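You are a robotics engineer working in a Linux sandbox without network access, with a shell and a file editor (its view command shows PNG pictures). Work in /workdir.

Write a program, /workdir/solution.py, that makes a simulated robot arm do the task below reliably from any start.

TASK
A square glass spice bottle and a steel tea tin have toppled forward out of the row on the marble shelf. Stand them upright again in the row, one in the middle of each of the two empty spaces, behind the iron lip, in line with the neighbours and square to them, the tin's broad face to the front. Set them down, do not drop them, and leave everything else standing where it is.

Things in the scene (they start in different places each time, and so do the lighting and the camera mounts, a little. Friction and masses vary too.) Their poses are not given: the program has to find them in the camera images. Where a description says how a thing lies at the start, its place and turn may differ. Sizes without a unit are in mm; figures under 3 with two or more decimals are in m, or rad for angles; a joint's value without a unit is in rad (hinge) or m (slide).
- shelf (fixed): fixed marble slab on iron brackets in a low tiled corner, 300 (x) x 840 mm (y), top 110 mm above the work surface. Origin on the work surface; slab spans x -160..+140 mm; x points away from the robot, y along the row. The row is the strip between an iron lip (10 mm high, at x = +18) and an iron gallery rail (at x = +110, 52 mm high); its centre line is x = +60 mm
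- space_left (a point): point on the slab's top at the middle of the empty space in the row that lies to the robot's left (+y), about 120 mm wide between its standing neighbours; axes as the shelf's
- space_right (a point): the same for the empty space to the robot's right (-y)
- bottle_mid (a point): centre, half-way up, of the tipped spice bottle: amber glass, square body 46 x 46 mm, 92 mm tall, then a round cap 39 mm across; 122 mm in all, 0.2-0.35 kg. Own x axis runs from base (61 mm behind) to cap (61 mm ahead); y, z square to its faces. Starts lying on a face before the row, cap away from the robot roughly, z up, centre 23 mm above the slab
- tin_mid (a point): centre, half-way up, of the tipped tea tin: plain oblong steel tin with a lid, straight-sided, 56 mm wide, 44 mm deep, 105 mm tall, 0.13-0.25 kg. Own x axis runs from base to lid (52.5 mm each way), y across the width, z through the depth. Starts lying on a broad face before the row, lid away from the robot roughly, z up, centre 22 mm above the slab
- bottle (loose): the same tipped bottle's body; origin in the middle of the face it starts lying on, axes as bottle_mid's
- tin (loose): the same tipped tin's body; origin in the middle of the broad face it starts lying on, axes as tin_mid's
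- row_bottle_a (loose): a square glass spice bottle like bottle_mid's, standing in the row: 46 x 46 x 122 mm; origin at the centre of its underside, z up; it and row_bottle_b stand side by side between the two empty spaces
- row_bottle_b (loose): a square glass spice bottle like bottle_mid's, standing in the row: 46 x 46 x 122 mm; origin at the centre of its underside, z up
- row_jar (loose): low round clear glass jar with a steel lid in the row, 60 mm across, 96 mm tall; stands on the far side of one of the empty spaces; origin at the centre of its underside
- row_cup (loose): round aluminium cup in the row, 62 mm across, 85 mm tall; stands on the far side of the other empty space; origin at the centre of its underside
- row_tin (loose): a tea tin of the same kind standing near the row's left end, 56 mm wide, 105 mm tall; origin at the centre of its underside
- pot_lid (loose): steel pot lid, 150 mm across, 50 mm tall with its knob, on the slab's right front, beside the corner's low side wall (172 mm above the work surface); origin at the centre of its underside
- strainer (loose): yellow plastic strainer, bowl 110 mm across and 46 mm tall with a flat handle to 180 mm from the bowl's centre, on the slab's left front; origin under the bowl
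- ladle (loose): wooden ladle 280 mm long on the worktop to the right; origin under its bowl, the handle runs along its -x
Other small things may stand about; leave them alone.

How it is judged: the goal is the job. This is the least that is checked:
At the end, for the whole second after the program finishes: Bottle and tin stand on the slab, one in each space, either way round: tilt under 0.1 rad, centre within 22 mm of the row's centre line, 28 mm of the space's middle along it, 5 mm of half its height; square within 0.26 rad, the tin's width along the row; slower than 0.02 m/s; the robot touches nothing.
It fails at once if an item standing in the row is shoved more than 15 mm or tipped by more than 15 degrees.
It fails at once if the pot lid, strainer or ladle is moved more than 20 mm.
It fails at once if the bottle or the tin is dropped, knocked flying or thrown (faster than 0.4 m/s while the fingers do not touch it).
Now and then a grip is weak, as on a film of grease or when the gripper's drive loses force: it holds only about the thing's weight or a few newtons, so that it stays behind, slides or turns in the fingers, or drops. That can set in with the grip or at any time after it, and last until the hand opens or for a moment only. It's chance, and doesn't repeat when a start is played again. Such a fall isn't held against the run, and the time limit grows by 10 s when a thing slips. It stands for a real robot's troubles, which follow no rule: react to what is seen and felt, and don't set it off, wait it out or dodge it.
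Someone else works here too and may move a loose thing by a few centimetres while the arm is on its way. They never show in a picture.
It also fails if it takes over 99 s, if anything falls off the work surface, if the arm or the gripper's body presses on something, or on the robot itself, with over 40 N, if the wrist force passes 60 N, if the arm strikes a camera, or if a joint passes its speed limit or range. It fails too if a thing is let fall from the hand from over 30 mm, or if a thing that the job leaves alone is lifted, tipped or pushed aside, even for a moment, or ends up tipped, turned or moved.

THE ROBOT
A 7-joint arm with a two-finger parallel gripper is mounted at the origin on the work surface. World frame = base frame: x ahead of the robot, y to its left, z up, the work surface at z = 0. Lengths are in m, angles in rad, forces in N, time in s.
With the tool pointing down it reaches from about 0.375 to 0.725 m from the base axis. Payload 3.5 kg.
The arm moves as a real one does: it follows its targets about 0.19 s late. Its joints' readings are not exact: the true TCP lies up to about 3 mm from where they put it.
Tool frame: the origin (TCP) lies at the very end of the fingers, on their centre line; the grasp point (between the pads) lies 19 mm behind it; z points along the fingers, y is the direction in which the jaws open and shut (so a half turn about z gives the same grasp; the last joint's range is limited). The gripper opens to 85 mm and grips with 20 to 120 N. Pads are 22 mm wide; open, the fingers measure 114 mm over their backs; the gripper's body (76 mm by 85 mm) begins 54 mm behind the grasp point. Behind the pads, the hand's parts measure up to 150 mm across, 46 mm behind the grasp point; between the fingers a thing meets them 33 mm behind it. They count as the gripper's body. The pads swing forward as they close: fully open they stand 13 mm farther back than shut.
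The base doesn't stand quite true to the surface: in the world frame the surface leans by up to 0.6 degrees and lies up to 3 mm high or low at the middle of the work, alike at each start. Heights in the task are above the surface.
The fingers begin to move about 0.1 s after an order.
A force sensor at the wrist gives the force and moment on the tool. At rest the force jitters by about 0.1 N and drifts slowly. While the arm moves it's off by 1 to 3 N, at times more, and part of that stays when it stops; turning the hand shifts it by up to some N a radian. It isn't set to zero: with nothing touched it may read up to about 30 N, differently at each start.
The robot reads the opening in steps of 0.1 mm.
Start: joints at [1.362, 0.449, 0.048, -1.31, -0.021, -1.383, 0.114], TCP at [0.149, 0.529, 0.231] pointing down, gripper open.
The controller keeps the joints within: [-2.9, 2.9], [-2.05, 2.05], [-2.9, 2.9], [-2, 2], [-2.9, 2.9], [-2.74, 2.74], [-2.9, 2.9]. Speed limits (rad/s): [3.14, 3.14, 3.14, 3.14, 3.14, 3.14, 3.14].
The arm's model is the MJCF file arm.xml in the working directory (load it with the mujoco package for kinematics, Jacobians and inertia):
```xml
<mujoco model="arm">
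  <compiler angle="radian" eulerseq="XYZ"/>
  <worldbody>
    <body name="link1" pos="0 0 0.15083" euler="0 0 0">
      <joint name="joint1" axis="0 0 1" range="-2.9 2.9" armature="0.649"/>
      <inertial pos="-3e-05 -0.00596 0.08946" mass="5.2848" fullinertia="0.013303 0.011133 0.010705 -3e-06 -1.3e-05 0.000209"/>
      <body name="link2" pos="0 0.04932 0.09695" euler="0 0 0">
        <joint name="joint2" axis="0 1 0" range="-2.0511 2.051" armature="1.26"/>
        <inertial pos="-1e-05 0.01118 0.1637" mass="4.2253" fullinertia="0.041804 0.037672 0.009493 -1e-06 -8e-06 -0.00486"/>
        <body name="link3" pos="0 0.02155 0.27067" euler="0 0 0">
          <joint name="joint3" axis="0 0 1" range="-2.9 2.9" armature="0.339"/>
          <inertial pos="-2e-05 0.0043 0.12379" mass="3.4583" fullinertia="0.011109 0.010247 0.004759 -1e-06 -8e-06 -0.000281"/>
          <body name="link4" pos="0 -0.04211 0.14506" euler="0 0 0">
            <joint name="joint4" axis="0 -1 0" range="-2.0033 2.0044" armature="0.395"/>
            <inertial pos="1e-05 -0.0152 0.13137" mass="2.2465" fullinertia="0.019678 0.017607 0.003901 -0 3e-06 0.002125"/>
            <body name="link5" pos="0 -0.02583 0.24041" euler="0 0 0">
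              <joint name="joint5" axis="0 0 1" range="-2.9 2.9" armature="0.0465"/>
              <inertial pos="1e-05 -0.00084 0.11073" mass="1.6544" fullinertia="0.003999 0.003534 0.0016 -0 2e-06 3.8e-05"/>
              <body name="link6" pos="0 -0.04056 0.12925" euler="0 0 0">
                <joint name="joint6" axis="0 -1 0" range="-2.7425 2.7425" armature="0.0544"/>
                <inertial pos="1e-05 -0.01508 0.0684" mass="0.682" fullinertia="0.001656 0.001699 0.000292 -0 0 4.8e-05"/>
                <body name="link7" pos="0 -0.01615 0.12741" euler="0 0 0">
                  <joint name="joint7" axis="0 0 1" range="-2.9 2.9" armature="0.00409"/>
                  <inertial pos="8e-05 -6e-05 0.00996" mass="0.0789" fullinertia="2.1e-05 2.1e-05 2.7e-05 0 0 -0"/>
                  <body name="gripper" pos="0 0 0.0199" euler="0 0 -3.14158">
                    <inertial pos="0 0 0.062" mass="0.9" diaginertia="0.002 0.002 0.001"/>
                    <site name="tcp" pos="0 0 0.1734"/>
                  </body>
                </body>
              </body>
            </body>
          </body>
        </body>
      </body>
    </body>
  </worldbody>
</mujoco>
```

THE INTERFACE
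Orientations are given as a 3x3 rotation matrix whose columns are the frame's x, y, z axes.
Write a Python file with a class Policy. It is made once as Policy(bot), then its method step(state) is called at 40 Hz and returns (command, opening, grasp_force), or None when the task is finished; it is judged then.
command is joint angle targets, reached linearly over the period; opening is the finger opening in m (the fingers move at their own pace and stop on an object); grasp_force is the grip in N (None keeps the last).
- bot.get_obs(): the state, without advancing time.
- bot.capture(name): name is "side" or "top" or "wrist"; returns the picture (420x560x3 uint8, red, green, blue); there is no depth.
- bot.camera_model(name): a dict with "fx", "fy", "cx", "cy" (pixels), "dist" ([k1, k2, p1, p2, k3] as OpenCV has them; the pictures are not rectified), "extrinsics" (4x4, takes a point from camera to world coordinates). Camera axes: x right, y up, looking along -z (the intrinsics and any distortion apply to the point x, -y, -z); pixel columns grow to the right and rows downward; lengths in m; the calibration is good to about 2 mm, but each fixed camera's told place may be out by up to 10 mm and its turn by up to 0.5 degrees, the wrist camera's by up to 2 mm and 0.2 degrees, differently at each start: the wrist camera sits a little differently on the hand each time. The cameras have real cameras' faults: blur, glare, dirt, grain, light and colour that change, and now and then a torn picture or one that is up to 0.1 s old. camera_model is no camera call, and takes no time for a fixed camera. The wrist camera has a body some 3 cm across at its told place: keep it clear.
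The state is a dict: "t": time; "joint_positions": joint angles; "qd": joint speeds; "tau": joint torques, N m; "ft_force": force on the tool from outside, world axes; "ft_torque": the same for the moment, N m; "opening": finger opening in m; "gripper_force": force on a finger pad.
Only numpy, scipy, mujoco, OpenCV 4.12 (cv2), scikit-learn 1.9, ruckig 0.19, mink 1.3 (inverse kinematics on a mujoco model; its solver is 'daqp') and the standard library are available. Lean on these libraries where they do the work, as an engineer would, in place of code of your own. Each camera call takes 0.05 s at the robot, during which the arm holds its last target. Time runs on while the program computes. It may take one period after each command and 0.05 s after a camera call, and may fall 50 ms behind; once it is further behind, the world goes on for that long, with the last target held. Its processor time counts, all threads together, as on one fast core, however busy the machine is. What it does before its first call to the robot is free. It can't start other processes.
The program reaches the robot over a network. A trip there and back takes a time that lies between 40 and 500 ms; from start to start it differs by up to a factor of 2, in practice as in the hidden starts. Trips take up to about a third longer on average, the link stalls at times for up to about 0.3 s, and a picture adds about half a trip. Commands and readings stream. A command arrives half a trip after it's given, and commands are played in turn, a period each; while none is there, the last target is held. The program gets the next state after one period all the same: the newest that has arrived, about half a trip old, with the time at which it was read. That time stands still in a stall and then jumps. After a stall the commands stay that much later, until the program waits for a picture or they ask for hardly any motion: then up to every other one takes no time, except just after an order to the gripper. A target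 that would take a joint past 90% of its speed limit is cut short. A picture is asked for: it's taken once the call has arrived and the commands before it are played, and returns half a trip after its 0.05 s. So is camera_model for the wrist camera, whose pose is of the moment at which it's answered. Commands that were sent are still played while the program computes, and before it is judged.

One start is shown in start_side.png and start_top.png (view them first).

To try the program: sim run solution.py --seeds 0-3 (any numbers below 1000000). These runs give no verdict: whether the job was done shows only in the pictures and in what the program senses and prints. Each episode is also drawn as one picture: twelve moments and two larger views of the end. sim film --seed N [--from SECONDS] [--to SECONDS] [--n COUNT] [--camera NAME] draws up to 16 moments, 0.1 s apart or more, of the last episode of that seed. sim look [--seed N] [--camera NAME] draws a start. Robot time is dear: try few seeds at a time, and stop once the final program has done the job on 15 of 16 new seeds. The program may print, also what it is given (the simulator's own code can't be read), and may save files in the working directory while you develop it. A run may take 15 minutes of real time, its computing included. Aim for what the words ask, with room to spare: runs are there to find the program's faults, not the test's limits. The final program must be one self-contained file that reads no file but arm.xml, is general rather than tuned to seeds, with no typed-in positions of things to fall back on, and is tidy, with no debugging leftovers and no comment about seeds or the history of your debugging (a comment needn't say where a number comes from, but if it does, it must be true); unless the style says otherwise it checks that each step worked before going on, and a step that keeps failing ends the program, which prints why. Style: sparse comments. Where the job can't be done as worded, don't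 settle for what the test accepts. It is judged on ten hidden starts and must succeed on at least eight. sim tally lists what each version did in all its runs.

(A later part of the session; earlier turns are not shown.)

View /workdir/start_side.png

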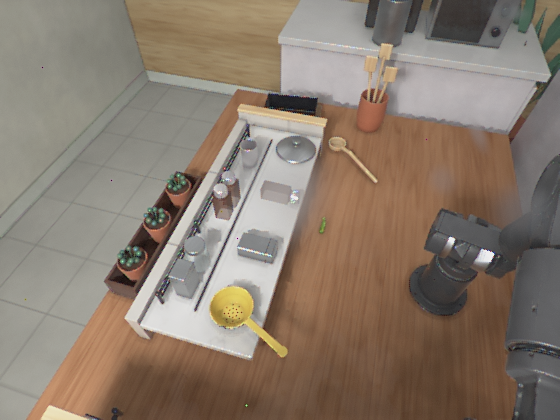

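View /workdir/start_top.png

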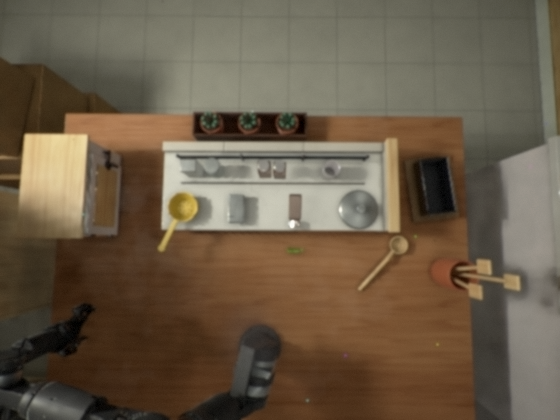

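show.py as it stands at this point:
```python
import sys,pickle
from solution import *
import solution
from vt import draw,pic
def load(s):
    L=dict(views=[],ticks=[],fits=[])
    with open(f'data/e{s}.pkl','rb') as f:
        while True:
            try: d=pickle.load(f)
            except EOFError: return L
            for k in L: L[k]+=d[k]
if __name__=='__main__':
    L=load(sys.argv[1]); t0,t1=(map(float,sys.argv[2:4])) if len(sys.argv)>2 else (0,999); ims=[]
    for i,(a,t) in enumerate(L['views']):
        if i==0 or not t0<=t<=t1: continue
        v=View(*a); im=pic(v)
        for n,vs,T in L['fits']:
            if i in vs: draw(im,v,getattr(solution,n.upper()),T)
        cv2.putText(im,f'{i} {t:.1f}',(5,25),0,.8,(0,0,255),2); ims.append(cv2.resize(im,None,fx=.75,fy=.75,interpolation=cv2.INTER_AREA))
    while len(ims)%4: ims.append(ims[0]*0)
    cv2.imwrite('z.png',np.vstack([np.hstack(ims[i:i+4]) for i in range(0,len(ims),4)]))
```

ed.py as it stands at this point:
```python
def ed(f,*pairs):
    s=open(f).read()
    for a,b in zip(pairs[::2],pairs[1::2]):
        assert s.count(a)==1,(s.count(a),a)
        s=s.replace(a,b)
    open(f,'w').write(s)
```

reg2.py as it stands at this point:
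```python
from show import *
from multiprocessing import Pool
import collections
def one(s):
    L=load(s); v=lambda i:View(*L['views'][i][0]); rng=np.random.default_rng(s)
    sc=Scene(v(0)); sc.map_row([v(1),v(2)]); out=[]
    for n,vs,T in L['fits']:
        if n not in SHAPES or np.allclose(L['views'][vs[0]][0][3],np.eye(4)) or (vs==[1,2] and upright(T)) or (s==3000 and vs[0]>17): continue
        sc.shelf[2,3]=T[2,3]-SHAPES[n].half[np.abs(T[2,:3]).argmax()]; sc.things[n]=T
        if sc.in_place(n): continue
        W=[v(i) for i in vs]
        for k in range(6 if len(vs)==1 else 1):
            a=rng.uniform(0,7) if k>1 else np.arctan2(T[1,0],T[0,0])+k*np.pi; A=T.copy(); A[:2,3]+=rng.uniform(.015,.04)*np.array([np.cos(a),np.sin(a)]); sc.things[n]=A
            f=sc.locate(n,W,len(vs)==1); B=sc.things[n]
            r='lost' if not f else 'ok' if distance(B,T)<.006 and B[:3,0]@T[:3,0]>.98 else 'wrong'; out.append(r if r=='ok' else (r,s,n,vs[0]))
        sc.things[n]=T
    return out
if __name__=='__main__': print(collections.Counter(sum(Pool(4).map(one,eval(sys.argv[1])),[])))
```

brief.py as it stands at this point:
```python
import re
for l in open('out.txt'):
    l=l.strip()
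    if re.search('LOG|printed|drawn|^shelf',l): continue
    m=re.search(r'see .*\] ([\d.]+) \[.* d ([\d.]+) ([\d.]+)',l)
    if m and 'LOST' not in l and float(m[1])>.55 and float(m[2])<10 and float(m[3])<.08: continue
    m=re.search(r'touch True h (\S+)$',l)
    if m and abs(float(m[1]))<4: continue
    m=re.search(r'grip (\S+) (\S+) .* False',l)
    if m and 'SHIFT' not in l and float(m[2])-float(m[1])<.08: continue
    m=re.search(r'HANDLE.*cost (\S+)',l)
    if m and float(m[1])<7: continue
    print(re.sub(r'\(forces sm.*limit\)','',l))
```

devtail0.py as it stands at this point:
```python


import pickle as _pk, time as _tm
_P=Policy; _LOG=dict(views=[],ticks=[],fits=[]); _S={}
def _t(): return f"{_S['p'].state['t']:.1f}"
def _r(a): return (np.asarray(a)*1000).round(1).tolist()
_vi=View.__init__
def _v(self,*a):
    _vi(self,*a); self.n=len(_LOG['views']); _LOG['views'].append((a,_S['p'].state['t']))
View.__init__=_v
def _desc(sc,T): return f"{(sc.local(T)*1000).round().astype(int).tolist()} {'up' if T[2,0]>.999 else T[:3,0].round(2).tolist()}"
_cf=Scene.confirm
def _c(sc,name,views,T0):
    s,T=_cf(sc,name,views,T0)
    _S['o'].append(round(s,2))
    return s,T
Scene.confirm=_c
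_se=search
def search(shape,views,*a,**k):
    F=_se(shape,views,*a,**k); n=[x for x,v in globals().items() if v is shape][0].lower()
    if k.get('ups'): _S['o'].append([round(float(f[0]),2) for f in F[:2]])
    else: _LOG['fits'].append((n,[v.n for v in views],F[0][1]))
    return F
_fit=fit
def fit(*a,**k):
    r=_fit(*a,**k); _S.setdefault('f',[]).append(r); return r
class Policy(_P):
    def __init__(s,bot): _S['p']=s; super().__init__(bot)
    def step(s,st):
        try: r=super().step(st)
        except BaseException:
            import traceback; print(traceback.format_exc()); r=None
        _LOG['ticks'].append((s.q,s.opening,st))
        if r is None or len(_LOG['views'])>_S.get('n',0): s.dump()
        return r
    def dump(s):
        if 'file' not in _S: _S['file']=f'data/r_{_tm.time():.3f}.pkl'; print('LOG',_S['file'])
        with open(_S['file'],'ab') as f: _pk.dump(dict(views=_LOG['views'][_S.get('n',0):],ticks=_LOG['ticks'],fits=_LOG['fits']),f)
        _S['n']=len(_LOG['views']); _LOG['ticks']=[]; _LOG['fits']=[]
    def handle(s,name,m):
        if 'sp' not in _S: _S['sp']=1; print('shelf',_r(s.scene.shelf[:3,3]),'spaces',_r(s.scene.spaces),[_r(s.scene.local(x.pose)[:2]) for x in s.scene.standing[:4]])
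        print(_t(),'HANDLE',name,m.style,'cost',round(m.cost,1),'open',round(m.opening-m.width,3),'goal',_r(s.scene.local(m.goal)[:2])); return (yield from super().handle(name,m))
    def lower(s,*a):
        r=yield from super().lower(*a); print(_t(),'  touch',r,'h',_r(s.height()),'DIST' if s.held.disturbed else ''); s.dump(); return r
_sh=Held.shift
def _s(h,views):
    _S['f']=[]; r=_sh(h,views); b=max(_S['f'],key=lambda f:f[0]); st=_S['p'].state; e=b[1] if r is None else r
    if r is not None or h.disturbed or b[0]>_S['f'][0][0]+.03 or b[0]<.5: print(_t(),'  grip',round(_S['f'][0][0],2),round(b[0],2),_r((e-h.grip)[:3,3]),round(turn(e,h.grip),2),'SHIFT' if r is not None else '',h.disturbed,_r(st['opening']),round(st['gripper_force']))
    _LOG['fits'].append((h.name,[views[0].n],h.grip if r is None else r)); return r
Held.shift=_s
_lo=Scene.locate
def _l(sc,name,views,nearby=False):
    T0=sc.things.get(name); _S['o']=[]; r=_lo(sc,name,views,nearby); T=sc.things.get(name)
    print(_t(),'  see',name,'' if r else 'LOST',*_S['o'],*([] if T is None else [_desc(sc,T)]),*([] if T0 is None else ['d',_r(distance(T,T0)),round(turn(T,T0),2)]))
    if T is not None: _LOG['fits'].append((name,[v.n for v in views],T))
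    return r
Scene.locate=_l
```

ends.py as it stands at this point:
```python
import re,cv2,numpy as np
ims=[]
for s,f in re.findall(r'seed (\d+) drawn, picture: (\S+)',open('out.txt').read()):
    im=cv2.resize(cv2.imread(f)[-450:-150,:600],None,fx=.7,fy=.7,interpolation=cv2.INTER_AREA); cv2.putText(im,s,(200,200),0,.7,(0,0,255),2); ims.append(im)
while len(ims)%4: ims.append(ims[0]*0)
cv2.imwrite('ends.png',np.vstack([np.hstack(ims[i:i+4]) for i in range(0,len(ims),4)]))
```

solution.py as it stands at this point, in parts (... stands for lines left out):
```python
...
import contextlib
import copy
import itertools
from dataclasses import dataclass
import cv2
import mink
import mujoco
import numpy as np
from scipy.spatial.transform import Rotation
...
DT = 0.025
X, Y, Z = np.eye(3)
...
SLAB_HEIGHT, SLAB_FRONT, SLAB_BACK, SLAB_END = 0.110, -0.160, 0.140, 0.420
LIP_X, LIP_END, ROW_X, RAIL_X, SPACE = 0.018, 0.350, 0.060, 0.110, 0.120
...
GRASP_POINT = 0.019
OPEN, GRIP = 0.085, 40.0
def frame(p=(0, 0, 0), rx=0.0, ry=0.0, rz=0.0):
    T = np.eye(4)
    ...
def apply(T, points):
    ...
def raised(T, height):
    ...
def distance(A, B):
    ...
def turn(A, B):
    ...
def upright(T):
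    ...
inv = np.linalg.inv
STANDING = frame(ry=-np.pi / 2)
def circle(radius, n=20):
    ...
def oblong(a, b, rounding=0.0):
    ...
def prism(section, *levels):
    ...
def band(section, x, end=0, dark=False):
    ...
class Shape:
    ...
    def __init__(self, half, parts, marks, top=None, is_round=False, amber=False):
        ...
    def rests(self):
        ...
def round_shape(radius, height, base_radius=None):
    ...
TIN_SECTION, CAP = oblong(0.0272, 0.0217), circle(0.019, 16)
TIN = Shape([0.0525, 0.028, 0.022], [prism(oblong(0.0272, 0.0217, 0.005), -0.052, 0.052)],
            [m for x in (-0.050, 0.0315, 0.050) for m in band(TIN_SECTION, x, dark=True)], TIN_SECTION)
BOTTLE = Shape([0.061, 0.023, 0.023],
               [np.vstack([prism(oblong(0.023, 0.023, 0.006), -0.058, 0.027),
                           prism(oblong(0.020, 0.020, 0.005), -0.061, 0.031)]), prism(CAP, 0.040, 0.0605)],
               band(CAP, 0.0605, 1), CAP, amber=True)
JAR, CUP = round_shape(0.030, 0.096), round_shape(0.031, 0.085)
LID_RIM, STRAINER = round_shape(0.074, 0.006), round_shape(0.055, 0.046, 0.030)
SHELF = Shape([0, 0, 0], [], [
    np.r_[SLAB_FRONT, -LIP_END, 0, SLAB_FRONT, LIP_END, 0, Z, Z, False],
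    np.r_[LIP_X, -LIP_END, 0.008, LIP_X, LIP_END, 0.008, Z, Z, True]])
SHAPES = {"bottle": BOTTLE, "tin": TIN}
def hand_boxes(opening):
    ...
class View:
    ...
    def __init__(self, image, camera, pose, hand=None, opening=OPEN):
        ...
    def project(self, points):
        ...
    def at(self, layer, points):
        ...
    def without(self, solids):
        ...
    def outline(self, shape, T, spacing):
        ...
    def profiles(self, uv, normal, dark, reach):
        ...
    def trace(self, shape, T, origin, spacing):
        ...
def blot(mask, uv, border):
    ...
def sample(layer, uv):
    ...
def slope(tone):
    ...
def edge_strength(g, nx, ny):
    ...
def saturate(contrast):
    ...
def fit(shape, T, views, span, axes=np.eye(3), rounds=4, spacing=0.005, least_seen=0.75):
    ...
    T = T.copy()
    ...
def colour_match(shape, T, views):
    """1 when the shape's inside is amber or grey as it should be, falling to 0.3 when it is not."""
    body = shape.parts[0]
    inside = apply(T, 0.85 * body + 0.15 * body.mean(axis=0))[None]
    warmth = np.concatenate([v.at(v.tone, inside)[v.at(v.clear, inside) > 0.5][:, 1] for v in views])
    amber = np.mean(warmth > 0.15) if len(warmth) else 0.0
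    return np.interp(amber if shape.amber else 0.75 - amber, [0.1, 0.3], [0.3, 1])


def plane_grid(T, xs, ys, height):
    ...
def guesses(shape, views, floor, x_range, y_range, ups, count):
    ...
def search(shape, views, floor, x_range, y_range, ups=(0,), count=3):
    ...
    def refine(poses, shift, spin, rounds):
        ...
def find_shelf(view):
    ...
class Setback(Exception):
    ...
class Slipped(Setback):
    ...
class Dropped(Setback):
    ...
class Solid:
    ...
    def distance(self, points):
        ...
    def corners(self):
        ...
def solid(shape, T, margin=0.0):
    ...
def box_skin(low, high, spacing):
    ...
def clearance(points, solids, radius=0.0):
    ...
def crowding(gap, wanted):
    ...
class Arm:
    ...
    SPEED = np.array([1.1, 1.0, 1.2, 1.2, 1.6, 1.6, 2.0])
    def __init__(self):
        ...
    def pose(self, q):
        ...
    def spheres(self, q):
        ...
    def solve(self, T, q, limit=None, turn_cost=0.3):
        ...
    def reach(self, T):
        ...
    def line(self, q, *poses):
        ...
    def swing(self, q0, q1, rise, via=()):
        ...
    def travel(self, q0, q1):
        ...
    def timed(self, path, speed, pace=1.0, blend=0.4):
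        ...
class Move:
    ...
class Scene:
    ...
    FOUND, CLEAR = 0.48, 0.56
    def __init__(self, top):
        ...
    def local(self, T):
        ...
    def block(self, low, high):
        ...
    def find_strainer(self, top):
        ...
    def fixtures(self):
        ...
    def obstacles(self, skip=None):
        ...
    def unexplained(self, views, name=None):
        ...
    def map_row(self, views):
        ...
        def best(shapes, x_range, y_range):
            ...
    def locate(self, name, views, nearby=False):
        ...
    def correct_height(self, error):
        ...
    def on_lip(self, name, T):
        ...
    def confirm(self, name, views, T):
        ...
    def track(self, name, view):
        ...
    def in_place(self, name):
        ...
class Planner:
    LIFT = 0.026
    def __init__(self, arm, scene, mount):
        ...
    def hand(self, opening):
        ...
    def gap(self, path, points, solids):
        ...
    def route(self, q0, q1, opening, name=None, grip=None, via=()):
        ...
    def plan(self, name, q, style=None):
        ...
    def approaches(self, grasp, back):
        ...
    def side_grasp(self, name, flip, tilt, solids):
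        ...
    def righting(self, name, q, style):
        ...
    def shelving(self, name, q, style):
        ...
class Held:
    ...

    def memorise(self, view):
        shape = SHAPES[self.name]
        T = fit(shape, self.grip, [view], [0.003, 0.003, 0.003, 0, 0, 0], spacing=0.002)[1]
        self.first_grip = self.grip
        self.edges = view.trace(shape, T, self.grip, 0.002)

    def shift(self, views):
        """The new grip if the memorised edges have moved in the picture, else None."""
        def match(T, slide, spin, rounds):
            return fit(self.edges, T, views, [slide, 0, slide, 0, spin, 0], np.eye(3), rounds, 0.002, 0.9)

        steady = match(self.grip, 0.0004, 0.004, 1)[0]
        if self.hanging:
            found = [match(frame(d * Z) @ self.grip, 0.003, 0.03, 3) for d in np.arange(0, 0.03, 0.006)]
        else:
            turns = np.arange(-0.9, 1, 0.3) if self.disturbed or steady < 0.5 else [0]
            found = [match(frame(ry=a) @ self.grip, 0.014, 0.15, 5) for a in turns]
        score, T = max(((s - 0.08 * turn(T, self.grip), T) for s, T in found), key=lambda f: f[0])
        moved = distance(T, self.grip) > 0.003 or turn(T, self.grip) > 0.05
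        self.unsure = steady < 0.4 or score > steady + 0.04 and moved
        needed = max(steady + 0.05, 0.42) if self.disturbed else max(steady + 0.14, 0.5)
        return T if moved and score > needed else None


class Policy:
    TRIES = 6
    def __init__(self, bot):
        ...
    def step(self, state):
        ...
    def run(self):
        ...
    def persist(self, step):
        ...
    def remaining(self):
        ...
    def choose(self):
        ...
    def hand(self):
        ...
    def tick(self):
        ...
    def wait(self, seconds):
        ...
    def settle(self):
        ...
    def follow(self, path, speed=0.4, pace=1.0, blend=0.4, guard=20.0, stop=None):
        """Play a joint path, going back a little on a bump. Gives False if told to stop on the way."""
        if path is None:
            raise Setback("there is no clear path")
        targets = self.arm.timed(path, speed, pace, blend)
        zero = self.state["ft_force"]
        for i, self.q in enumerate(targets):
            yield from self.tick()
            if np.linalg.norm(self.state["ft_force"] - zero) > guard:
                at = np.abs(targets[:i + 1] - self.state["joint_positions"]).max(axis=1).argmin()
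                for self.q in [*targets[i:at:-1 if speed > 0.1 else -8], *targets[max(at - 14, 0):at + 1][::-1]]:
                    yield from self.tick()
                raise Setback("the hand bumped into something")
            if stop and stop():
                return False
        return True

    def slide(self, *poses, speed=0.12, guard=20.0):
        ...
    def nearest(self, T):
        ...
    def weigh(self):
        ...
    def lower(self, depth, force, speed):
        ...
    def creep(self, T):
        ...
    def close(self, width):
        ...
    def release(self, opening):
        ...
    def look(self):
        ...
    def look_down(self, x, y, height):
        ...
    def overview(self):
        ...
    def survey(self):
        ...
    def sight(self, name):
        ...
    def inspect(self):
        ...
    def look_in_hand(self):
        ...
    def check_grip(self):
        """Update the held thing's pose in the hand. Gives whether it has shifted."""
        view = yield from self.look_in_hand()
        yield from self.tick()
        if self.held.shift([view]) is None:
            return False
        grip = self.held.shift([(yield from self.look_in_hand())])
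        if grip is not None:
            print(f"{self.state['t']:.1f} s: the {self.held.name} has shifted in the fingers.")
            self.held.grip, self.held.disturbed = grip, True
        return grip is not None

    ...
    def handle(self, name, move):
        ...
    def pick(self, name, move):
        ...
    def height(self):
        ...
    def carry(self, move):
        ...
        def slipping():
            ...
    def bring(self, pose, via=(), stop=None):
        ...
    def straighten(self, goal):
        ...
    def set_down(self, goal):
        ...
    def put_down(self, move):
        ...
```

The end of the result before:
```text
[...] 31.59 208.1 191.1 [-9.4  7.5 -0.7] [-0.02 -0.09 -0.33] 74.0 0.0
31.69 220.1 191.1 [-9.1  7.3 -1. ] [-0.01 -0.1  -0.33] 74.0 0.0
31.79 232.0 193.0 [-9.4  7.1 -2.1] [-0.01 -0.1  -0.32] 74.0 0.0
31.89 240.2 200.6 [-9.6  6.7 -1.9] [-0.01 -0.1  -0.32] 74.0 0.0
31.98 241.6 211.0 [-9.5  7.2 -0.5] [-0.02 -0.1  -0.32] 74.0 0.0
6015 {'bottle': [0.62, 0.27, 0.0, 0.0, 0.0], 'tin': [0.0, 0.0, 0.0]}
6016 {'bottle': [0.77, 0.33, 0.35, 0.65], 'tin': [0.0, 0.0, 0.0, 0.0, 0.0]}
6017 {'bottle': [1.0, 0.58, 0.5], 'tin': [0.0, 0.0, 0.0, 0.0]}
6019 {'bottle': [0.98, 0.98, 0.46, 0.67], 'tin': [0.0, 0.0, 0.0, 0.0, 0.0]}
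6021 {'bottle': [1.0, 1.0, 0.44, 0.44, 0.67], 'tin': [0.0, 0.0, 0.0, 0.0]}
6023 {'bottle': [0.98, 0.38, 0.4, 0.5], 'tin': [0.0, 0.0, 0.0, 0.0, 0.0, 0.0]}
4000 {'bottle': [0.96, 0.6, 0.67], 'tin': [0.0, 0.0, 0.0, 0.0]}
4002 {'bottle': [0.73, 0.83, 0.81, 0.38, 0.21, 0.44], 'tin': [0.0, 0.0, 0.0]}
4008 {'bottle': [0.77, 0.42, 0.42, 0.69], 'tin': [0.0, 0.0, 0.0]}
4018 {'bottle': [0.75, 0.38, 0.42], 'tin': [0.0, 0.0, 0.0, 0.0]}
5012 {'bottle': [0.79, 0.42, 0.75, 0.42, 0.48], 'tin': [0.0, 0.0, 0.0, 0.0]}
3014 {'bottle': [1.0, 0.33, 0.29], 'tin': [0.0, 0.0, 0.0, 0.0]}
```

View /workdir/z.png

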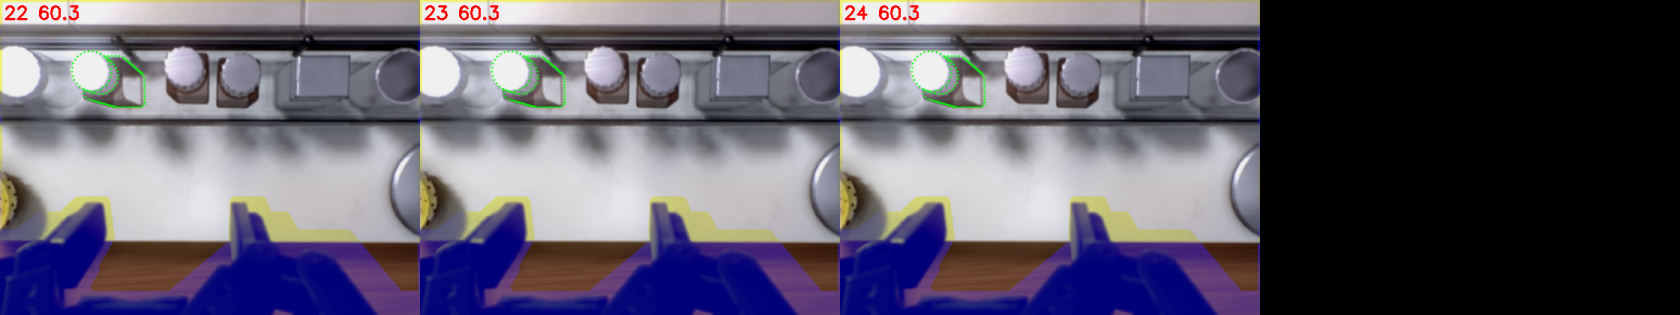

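```bash
cd /workdir; awk '/^seed 23:/,0' out.txt | grep -E '^ +(1[7-9]|2[0-9])\.'; cat > t7.py <<'E'
from show import *
arm=Arm(); T=load(6023)['ticks']; T=[x for x in T if 25<x[2]['t']<29]; F=np.array([x[2]['ft_force'] for x in T]); i=np.linalg.norm(F-F[0],axis=1).argmax()
for k in range(i-14,i+8): q,o,st=T[k]; print(round(st['t'],3),(arm.pose(st['joint_positions'])[:3,3]*1000).round(1),(F[k]-F[0]).round(1),st['qd'].round(2),round(st['gripper_force']))
E
python t7.py
```

```text
    17.3 HANDLE tin (1,) cost 3.0 open 0.03 goal [60.0, 117.7]
    18.8   see tin  [0.72, 0.72] 0.72 [-80, 121, 53] up d 2.5 0.01
26.633 [631.8  86.2 216.8] [-1.8  1.5 -0.3] [ 0.01 -0.03 -0.01 -0.06  0.01 -0.    0.  ] 42
26.667 [631.   86.1 216.8] [-2.   1.  -0.3] [ 0.01 -0.05 -0.02 -0.09  0.02  0.01  0.  ] 42
26.692 [630.4  86.1 216.8] [-2.   1.1 -0.3] [ 0.02 -0.06 -0.02 -0.11  0.02  0.05 -0.  ] 42
26.717 [629.8  86.2 216.8] [-1.7  1.  -0.4] [ 0.02 -0.07 -0.03 -0.13  0.03  0.07  0.  ] 42
26.742 [629.1  86.2 216.8] [-2.1  1.5 -0.2] [ 0.02 -0.09 -0.03 -0.15  0.03  0.07  0.01] 42
26.767 [628.3  86.3 216.8] [-2.2  1.2 -0.3] [ 0.03 -0.1  -0.03 -0.16  0.03  0.08  0.01] 42
26.792 [627.4  86.4 216.8] [-1.7  0.9 -0.1] [ 0.03 -0.1  -0.04 -0.18  0.03  0.08  0.01] 42
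26.817 [626.4  86.5 216.9] [-1.9  1.4 -0.5] [ 0.03 -0.11 -0.04 -0.19  0.04  0.09  0.01] 42
26.842 [625.4  86.6 216.9] [-2.2  1.6 -0.9] [ 0.03 -0.11 -0.04 -0.2   0.03  0.09  0.01] 42
26.858 [624.7  86.6 216.9] [-1.8  1.5 -1.3] [ 0.03 -0.12 -0.04 -0.2   0.04  0.09  0.01] 42
26.883 [623.6  86.7 217. ] [-2.   1.7 -0.8] [ 0.03 -0.12 -0.04 -0.21  0.04  0.09  0.01] 42
26.917 [622.   86.8 217. ] [-1.3  1.8 -0.3] [ 0.03 -0.12 -0.05 -0.21  0.04  0.09  0.01] 42
26.942 [620.9  86.9 217. ] [-1.6  1.5 -0.4] [ 0.03 -0.12 -0.04 -0.21  0.04  0.1   0.01] 42
26.967 [619.7  87.  217. ] [-1.8  1.9 -0.4] [ 0.03 -0.12 -0.05 -0.21  0.04  0.09  0.01] 42
26.992 [618.5  87.1 217. ] [-2.6  2.2 -0.2] [ 0.03 -0.12 -0.05 -0.21  0.04  0.09  0.01] 42
27.017 [617.3  87.1 217.1] [-2.   1.9 -0.6] [ 0.04 -0.12 -0.05 -0.21  0.04  0.09  0.01] 42
27.033 [616.5  87.2 217.1] [-2.3  1.3 -0.4] [ 0.03 -0.12 -0.04 -0.21  0.04  0.09  0.01] 42
27.067 [614.9  87.3 217.1] [-1.9  1.7 -0.4] [ 0.04 -0.12 -0.04 -0.21  0.04  0.09  0.01] 42
27.092 [613.7  87.4 217.1] [-1.9  1.9  0. ] [ 0.03 -0.12 -0.04 -0.21  0.04  0.09  0.01] 42
27.117 [612.4  87.4 217.1] [-2.3  1.4  0.5] [ 0.03 -0.12 -0.04 -0.21  0.04  0.09  0.01] 42
27.142 [611.2  87.5 217.1] [-2.4  1.3  0.4] [ 0.03 -0.12 -0.04 -0.21  0.04  0.09  0.01] 42
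27.167 [610.   87.6 217.1] [-2.1  1.1  0.2] [ 0.04 -0.12 -0.04 -0.21  0.04  0.09  0.01] 42
```

```bash
cd /workdir; sed -i "s/25<x\[2\]\['t'\]<29/23<x[2]['t']<26/; s/i-14,i+8/i-8,i+8/" t7.py; python t7.py; sim film --seed 23 --from 23.5 --to 26 --n 4
```

```text
24.983 [665.4  84.7 218.6] [ 7.3 -2.6  0.4] [-0.02  0.08  0.04  0.14 -0.02 -0.05  0.35] 42
25.008 [666.1  84.6 218.6] [ 7.9 -2.3  0.2] [-0.02  0.06  0.03  0.12 -0.02 -0.04  0.29] 42
25.033 [666.6  84.5 218.6] [ 7.8 -2.6  0.1] [-0.02  0.06  0.02  0.1  -0.02 -0.05  0.23] 42
25.058 [667.   84.5 218.6] [ 7.4 -2.3  0.6] [-0.01  0.05  0.02  0.08 -0.01 -0.04  0.19] 42
25.083 [667.3  84.4 218.5] [ 7.1 -2.8  0.7] [-0.01  0.04  0.02  0.06 -0.01 -0.04  0.14] 42
25.108 [667.5  84.4 218.3] [ 6.9 -2.4  0.3] [-0.01  0.03  0.01  0.05 -0.01 -0.03  0.1 ] 42
25.125 [667.6  84.4 218.2] [ 6.9 -2.4  0.2] [-0.    0.03  0.01  0.03 -0.01 -0.02  0.06] 42
25.158 [667.5  84.3 218. ] [ 6.7 -2.6 -1.1] [ 0.   -0.    0.   -0.   -0.   -0.02 -0.24] 42
25.183 [667.2  84.3 217.9] [ 8.8 -2.   1.8] [ 0.   -0.03 -0.   -0.11  0.   -0.01 -0.39] 42
25.208 [666.1  84.1 217.2] [ 7.7 -2.1 -0.4] [ 0.02 -0.07 -0.03 -0.21  0.    0.05 -0.49] 42
25.233 [664.8  84.  216.6] [ 7.7 -2.8 -0.6] [ 0.03 -0.1  -0.05 -0.25  0.03  0.08 -0.6 ] 42
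25.258 [663.3  84.  216.1] [ 7.5 -2.3 -0.7] [ 0.04 -0.13 -0.06 -0.27  0.04  0.09 -0.63] 42
25.283 [661.7  84.1 215.9] [ 8.1 -2.3 -0.6] [ 0.04 -0.15 -0.07 -0.29  0.05  0.09 -0.69] 42
25.308 [660.   84.2 215.8] [ 6.9 -2.  -0.3] [ 0.05 -0.16 -0.07 -0.3   0.05  0.1  -0.71] 42
25.333 [658.2  84.3 215.8] [ 7.1 -1.7 -1. ] [ 0.05 -0.17 -0.08 -0.31  0.05  0.11 -0.75] 42
25.358 [656.4  84.4 215.8] [ 6.4 -1.2 -1.4] [ 0.05 -0.18 -0.08 -0.32  0.05  0.11 -0.77] 42
picture: /workdir/pics/part_1_23.png
```

```bash
cd /workdir; python - <<'E'
from ed import ed
ed('part1.py',"warmth > 0.15","warmth > 0.11","np.interp(amber if shape.amber else 0.75 - amber, [0.1, 0.3], [0.3, 1])",
"np.interp(amber, [0.05, 0.25], [0.7, 1]) if shape.amber else np.interp(amber, [0.45, 0.65], [1, 0.4])",
"falling to 0.3 when it is not","less when it is not")
ed('part3.py',"""        zero = self.state["ft_force"]
""","""        zero, start = self.state["ft_force"], self.hand()
""","""            if np.linalg.norm(self.state["ft_force"] - zero) > guard:
""","""            drift = 5 * turn(start, self.hand())  # the sensor's offset changes as the hand turns
            if np.linalg.norm(self.state["ft_force"] - zero) > guard + drift:
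""","def shift(self, views)","def shift(self, view)","fit(self.edges, T, views,","fit(self.edges, T, [view],","shift([view])","shift(view)","shift([(yield from self.look_in_hand())])","shift((yield from self.look_in_hand()))")
E
cp devtail.py devtail_inject.py; sed 's/def _s(h,views)/def _s(h,view)/; s/_sh(h,views)/_sh(h,view)/; s/\[views\[0\].n\]/[view.n]/' devtail0.py > devtail.py
cat part1.py part2.py part3.py > solution.py; OMP_NUM_THREADS=1 python reg2.py 4001,4005,4008,4018,6015,6016,6021,3022; sim run solution.py --seeds 100-107 > out.txt; python brief.py; python ends.py
```

View /workdir/ends.png

```text
Counter({'ok': 247, ('wrong', 4001, 'bottle', 12): 1})
seed 100: ran (66.7 s, 2.68 s of it while the program computed)
peaks : {'wrist_N': 19.04, 'joint_speed': 0.65}
37.6 s: the bottle has shifted in the fingers.
39.7 s: the bottle slipped as it was lifted.
The bottle and the tin stand in the row.
seed 101: ran (62.08 s, 2.34 s of it while the program computed)
peaks : {'wrist_N': 19.79, 'joint_speed': 0.64}
14.9 s: the tin has shifted in the fingers.
The bottle and the tin stand in the row.
seed 102: ran (57.69 s, 2.17 s of it while the program computed)
peaks : {'wrist_N': 9.78, 'joint_speed': 0.67}
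50.0 s: the tin has shifted in the fingers.
The bottle and the tin stand in the row.
seed 103: ran (65.3 s, 2.81 s of it while the program computed)
peaks : {'wrist_N': 16.39, 'joint_speed': 0.64}
46.2 s: the bottle slipped out of the fingers.
The bottle and the tin stand in the row.
seed 104: ran (55.48 s, 2.24 s of it while the program computed)
peaks : {'wrist_N': 13.02, 'joint_speed': 0.64}
The bottle and the tin stand in the row.
seed 105: ran (58.42 s, 2.21 s of it while the program computed)
peaks : {'wrist_N': 15.56, 'joint_speed': 0.66}
The bottle and the tin stand in the row.
seed 106: ran (57.66 s, 2.08 s of it while the program computed)
peaks : {'wrist_N': 16.02, 'joint_speed': 0.65}
22.7 s: the tin has shifted in the fingers.
The bottle and the tin stand in the row.
seed 107: ran (61.3 s, 2.33 s of it while the program computed)
peaks : {'wrist_N': 17.37, 'joint_speed': 0.65}
The bottle and the tin stand in the row.
8 run
```

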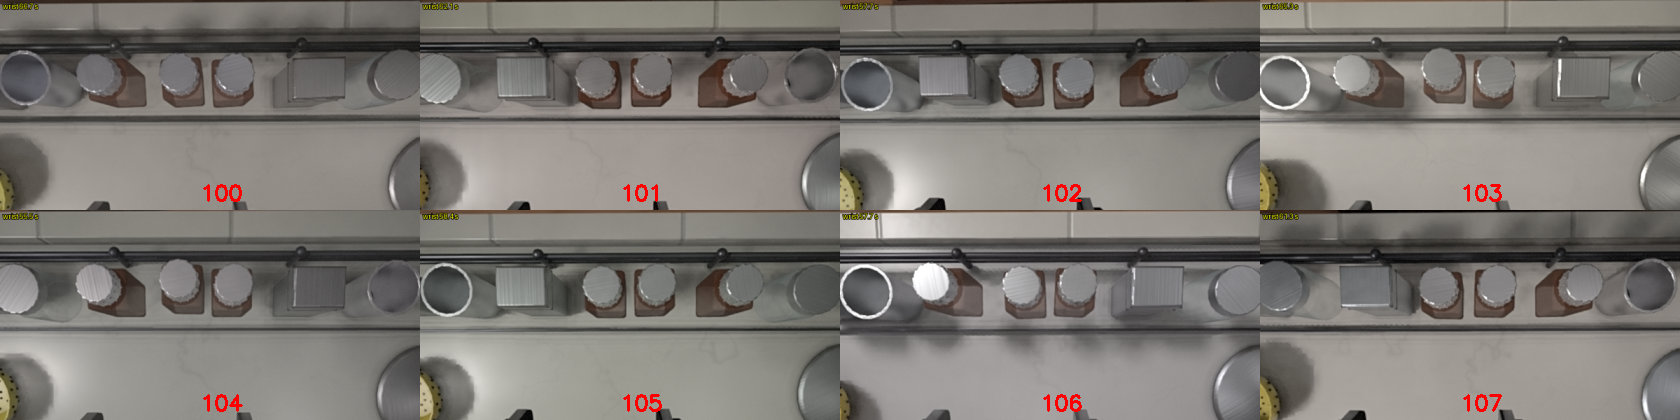

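```bash
cd /workdir; f=$(sim film --seed 103 --from 38 --to 62 --n 16 | awk '{print $NF}'); cp $f z.png; wc -l solution.py; awk 'length>120' solution.py; grep -n '#' solution.py; python - <<'E'
import re,collections
s=open('/workdir/solution.py').read(); c=collections.Counter(re.findall(r'\w+',s))
print([n for n in re.findall(r'(?:def|class) (\w+)',s)+re.findall(r'\b[A-Z][A-Z_]{2,}\b',s) if c[n]==1])
E
sed -n '/^class Policy/,/# -- motion/p' solution.py
```

View /workdir/z.png

```text
1226 solution.py
            pose[:3, :3] = Rotation.from_rotvec(error * left / max(np.linalg.norm(error), 0.2)).as_matrix() @ goal[:3, :3]
22:# The shelf, in a frame on the slab's top.
26:# The hand, in the tool frame moved back to the grasp point.
63:# ---------------------------------------------------------------- shapes
140:# ---------------------------------------------------------------- vision
153:        self.tone[..., 0] -= 0.25 * np.log(270 - image[..., 1])  # brings out edges in washed-out parts
383:# ---------------------------------------------------------------- planning
442:        self.model.jnt_range[5] = -2.2, 2.2  # keeps the camera off the forearm
820:# ---------------------------------------------------------------- the job
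925:    # -- motion
958:            drift = 5 * turn(start, self.hand())  # the sensor's offset changes as the hand turns
1026:    # -- seeing
1089:    # -- handling
['Policy', 'INTER_LINEAR']
class Policy:
    TRIES = 6

    def __init__(self, bot):
        self.arm = Arm()
        self.bot = bot
        self.state = bot.get_obs()
        self.q = np.array(self.state["joint_positions"])
        self.opening = OPEN
        self.held = self.wrist = self.mount = self.scene = self.planner = None
        self.script = self.run()

    def step(self, state):
        self.state = state
        try:
            next(self.script)
        except StopIteration:
            return None
        except Setback as reason:
            print(f"Giving up: {reason}.")
            return None
        return self.q, self.opening, GRIP

    def run(self):
        self.wrist = self.bot.camera_model("wrist")
        self.mount = inv(self.arm.pose(self.q)) @ self.wrist["extrinsics"]
        yield from self.persist(self.overview)
        yield from self.persist(self.survey)
        setbacks = 0
        for _ in range(4 + 2 * self.TRIES):
            try:
                yield from self.handle(*self.choose())
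                if not self.remaining():
                    yield from self.inspect()
            except Setback as reason:
                print(f"{self.state['t']:.1f} s: {reason}.")
                setbacks += 1
                if setbacks == self.TRIES or self.held:
                    raise
                if not isinstance(reason, Slipped):
                    yield from self.persist(self.survey)
            if not self.remaining():
                print("The bottle and the tin stand in the row.")
                return
        raise Setback("the things do not end up where they are put")

    def persist(self, step):
        for _ in range(2):
            try:
                return (yield from step())
            except Setback as reason:
                print(f"{self.state['t']:.1f} s: {reason}.")
        return (yield from step())

    def remaining(self):
        return [name for name in SHAPES if not self.scene.in_place(name)]

    def choose(self):
        """The next thing to handle and its move; a standing thing goes first."""
        for standing in (True, False):
            plans = [(name, self.planner.plan(name, self.q)) for name in self.remaining()
                     if upright(self.scene.things[name]) == standing]
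            if any(move for _, move in plans):
                return min((p for p in plans if p[1]), key=lambda p: p[1].cost)
        raise Setback(f"there is no safe way to grasp the {' or the '.join(self.remaining())}")

    # -- motion
```

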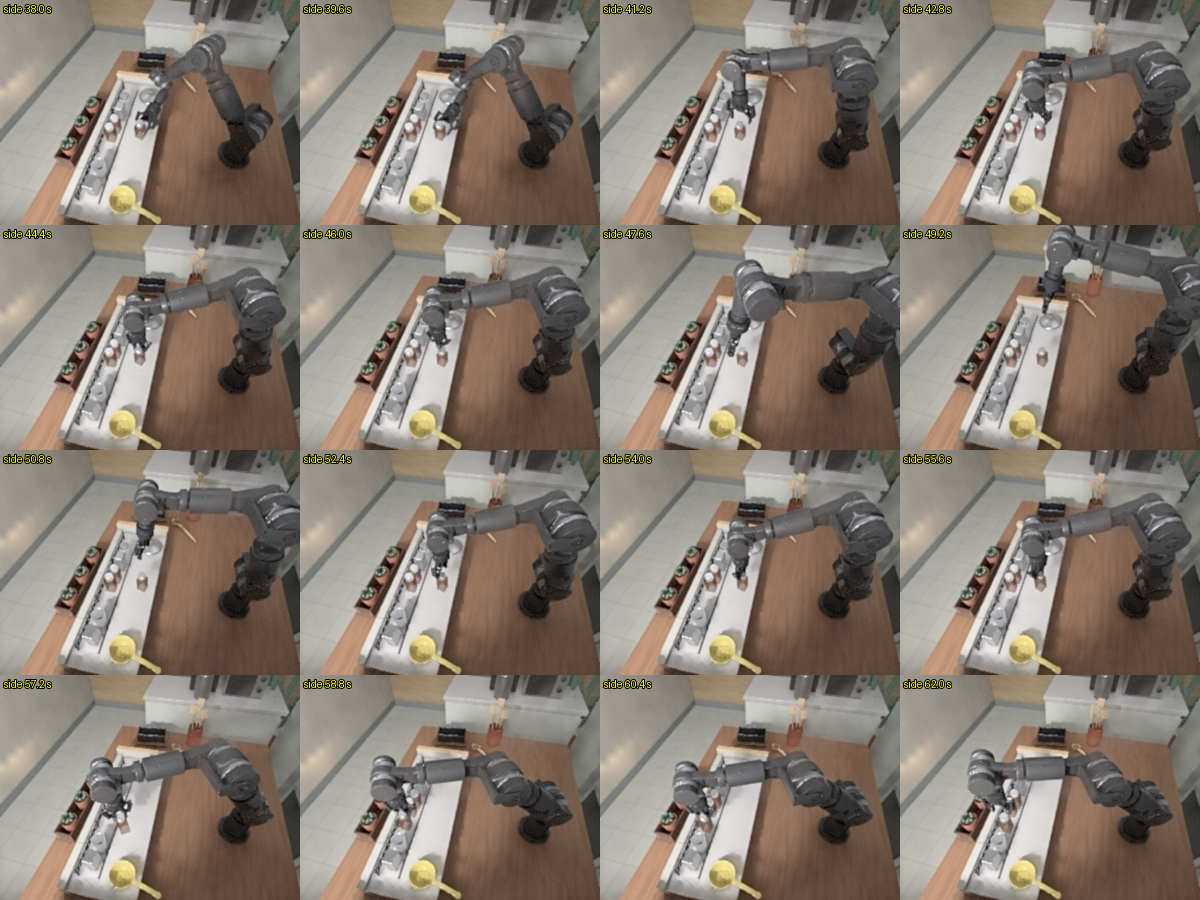

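```bash
cd /workdir; cp out.txt out_a.txt; sim run solution.py --seeds 108-115 > out.txt; python brief.py; python ends.py; python - <<'E'
import re,cv2,numpy as np
ims=[]
for s,f in re.findall(r'seed (\d+) drawn, picture: (\S+)',open('out_a.txt').read()+open('out.txt').read()):
    g=cv2.imread(f,0); a,b=g[:225,:300],g[450:675,900:]
    im=cv2.resize(np.dstack([b,b,a])[45:,30:240],None,fx=2,fy=2,interpolation=cv2.INTER_CUBIC); cv2.putText(im,s,(5,25),0,.7,(0,255,0),2); ims.append(im)
cv2.imwrite('z.png',np.vstack([cv2.imread('ends.png')]+[np.hstack(ims[i:i+4]) for i in range(0,16,4)]))
E
sim tally | tail -8
```

View /workdir/z.png

```text
seed 108: ran (59.81 s, 2.17 s of it while the program computed)
peaks : {'wrist_N': 16.52, 'joint_speed': 0.66}
The bottle and the tin stand in the row.
seed 109: ran (65.84 s, 2.29 s of it while the program computed)
peaks : {'wrist_N': 21.25, 'joint_speed': 0.65}
15.0 s: the bottle has shifted in the fingers.
The bottle and the tin stand in the row.
seed 110: ran (56.9 s, 2.37 s of it while the program computed)
peaks : {'wrist_N': 13.01, 'joint_speed': 0.65}
The bottle and the tin stand in the row.
seed 111: ran (57.72 s, 2.1 s of it while the program computed)
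peaks : {'wrist_N': 14.62, 'joint_speed': 0.66}
The bottle and the tin stand in the row.
seed 112: ran (57.41 s, 2.18 s of it while the program computed)
peaks : {'wrist_N': 13.15, 'joint_speed': 0.71}
The bottle and the tin stand in the row.
seed 113: ran (61.08 s, 2.17 s of it while the program computed)
peaks : {'wrist_N': 12.95, 'joint_speed': 0.64}
21.0 s: the bottle has shifted in the fingers.
22.1 s: the bottle slipped as it was lifted.
The bottle and the tin stand in the row.
seed 114: ran (59.68 s, 2.46 s of it while the program computed)
peaks : {'wrist_N': 14.4, 'joint_speed': 0.65}
54.0 s: there is no safe way to grasp the tin.
The bottle and the tin stand in the row.
seed 115: ran (64.97 s, 2.56 s of it while the program computed)
peaks : {'wrist_N': 13.11, 'joint_speed': 0.65}
14.0 s: the bottle has shifted in the fingers.
The bottle and the tin stand in the row.
8 run
version 2, probe.py: 5 runs, on seeds 3,8-9,14,22; peak wrist force 2 N, highest fall 0 mm, largest shift of a thing to be left alone 0 mm
version 3, dev.py: 2 runs, on seeds 9,14; peak wrist force 9 N, highest fall 0 mm, largest shift of a thing to be left alone 0 mm
version 4, dev.py: 3 runs, on seeds 3,9,14; peak wrist force 24 N, highest fall 1 mm, largest shift of a thing to be left alone 0 mm
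version 5, dev.py: 4 runs, on seeds 0,3,14,22; peak wrist force 62 N, highest fall 0 mm, largest shift of a thing to be left alone 210 mm
version 6, dev.py: 8 runs, on seeds 0-2,4-6,8,18; peak wrist force 20 N, highest fall 2 mm, largest shift of a thing to be left alone 0 mm
version 7, dev.py: 6 runs, on seeds 7,10-13,20; peak wrist force 44 N, highest fall 18 mm, largest shift of a thing to be left alone 13 mm
version 8, dev.py: 6 runs, on seeds 15-17,19,21,23; peak wrist force 22 N, highest fall 12 mm, largest shift of a thing to be left alone 0 mm
version 9, solution.py as it stands: 16 runs, on seeds 100-115; peak wrist force 21 N, highest fall 1 mm, largest shift of a thing to be left alone 0 mm
```

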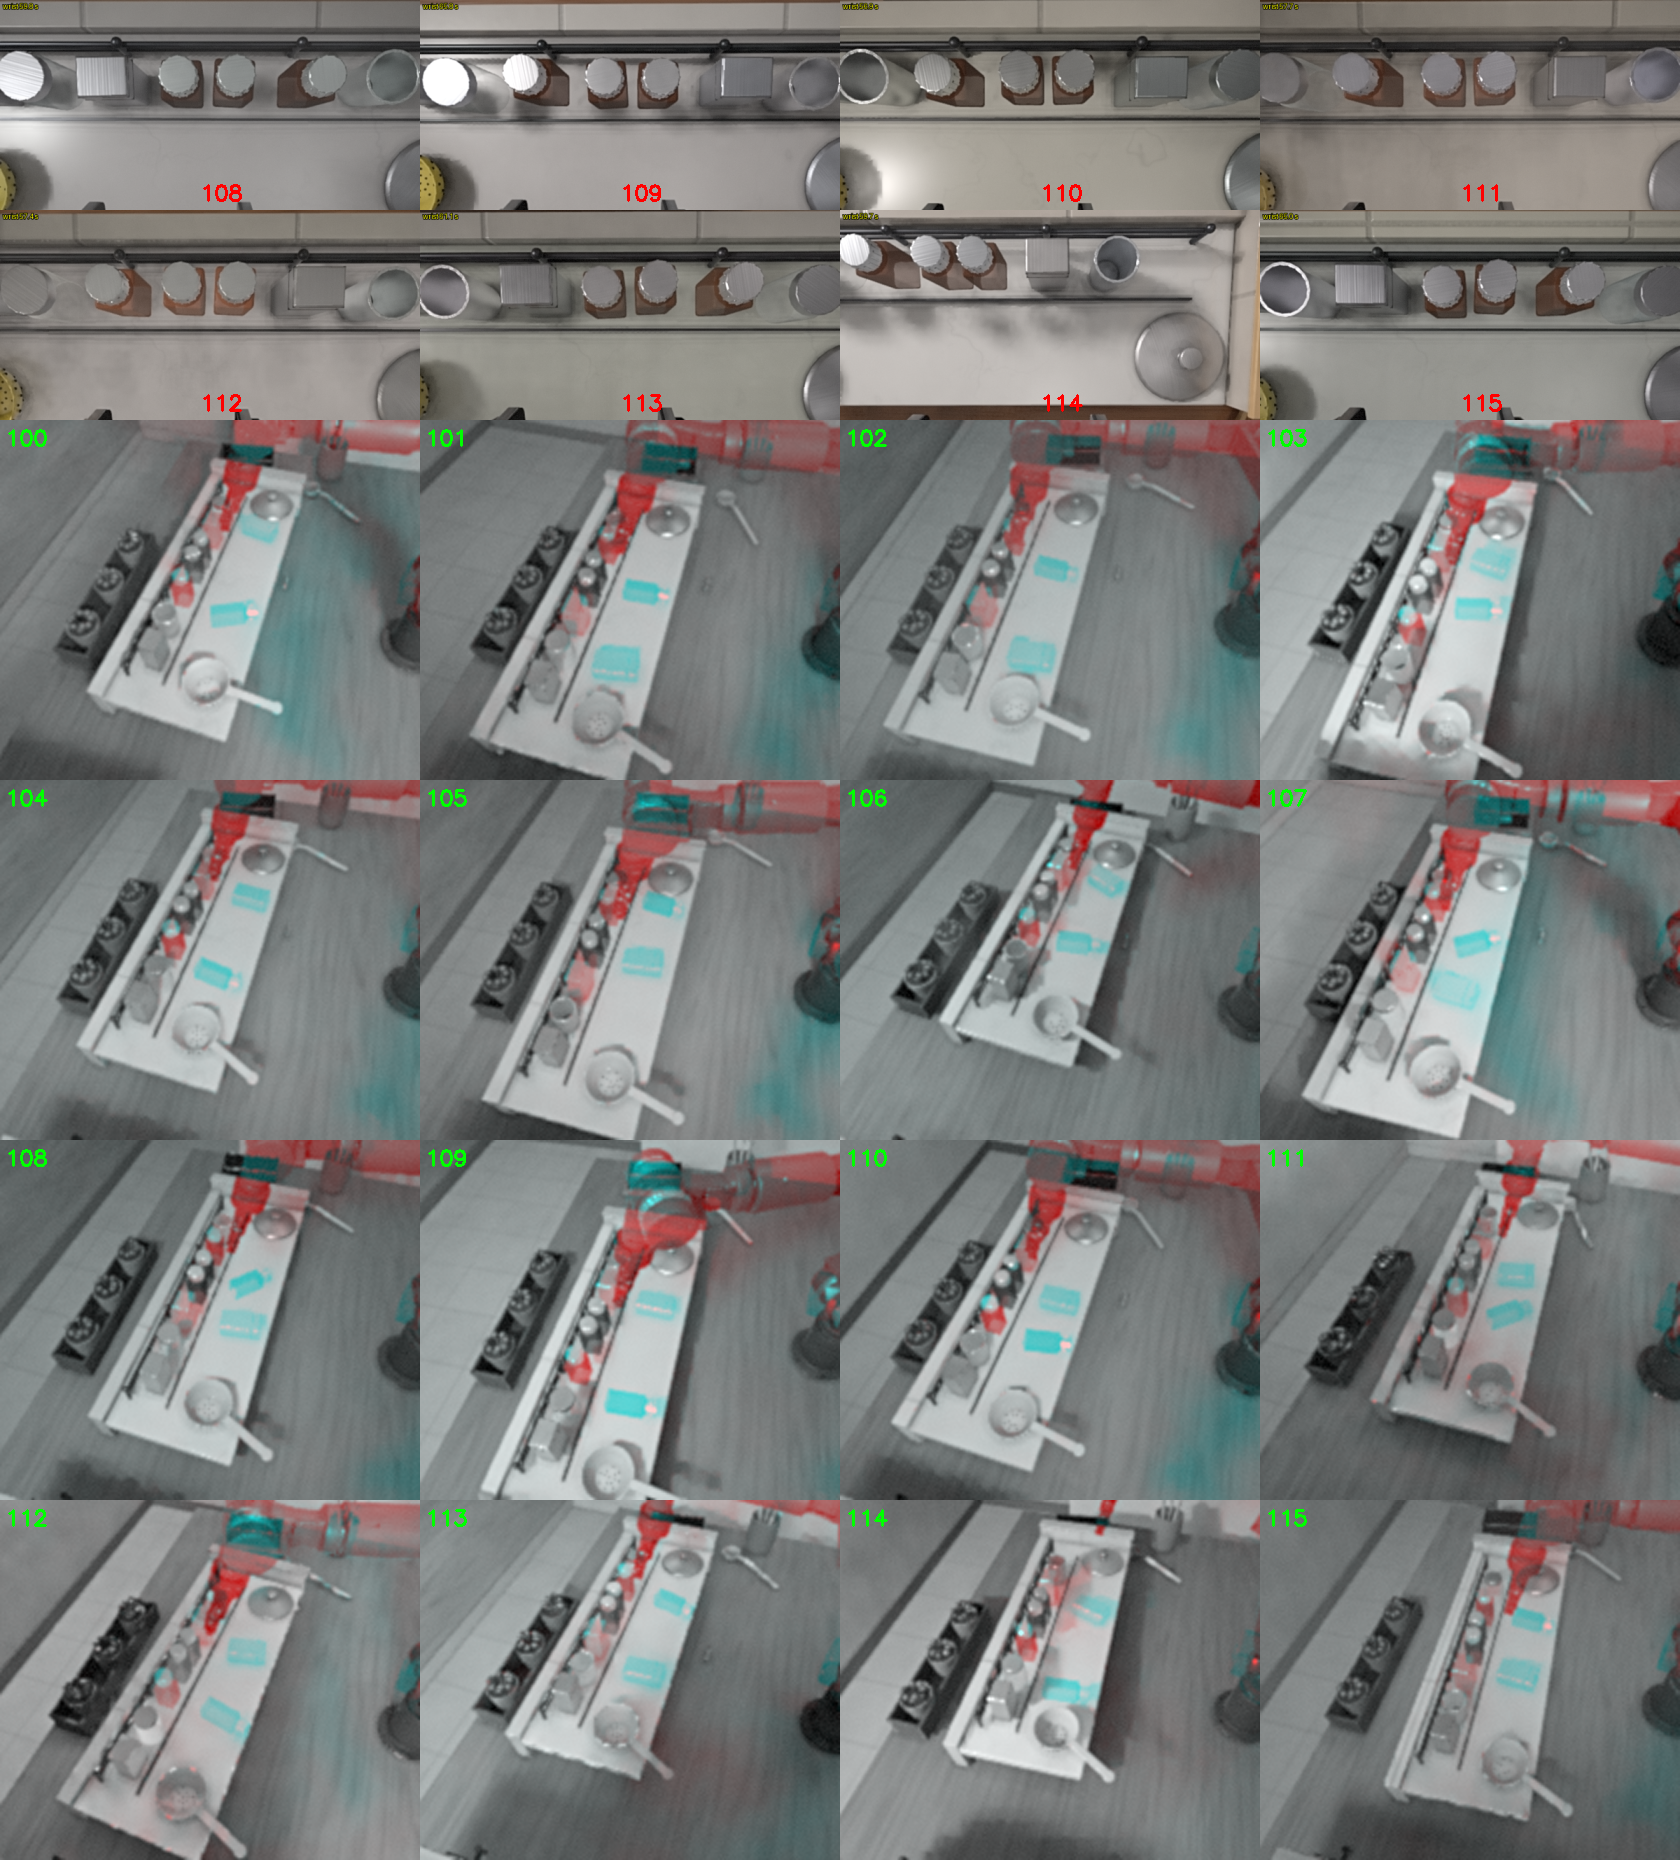

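```bash
cd /workdir; mkdir -p dev; for f in *.py *.txt *.sh z*.png ends.png data looks; do [ $f != solution.py ] && mv $f dev/; done; rm -rf __pycache__; ls; sim tally | tail -1
```

```text
arm.xml
dev
pics
solution.py
start_side.png
start_top.png
version 9, solution.py as it stands: 16 runs, on seeds 100-115; peak wrist force 21 N, highest fall 1 mm, largest shift of a thing to be left alone 0 mm
```

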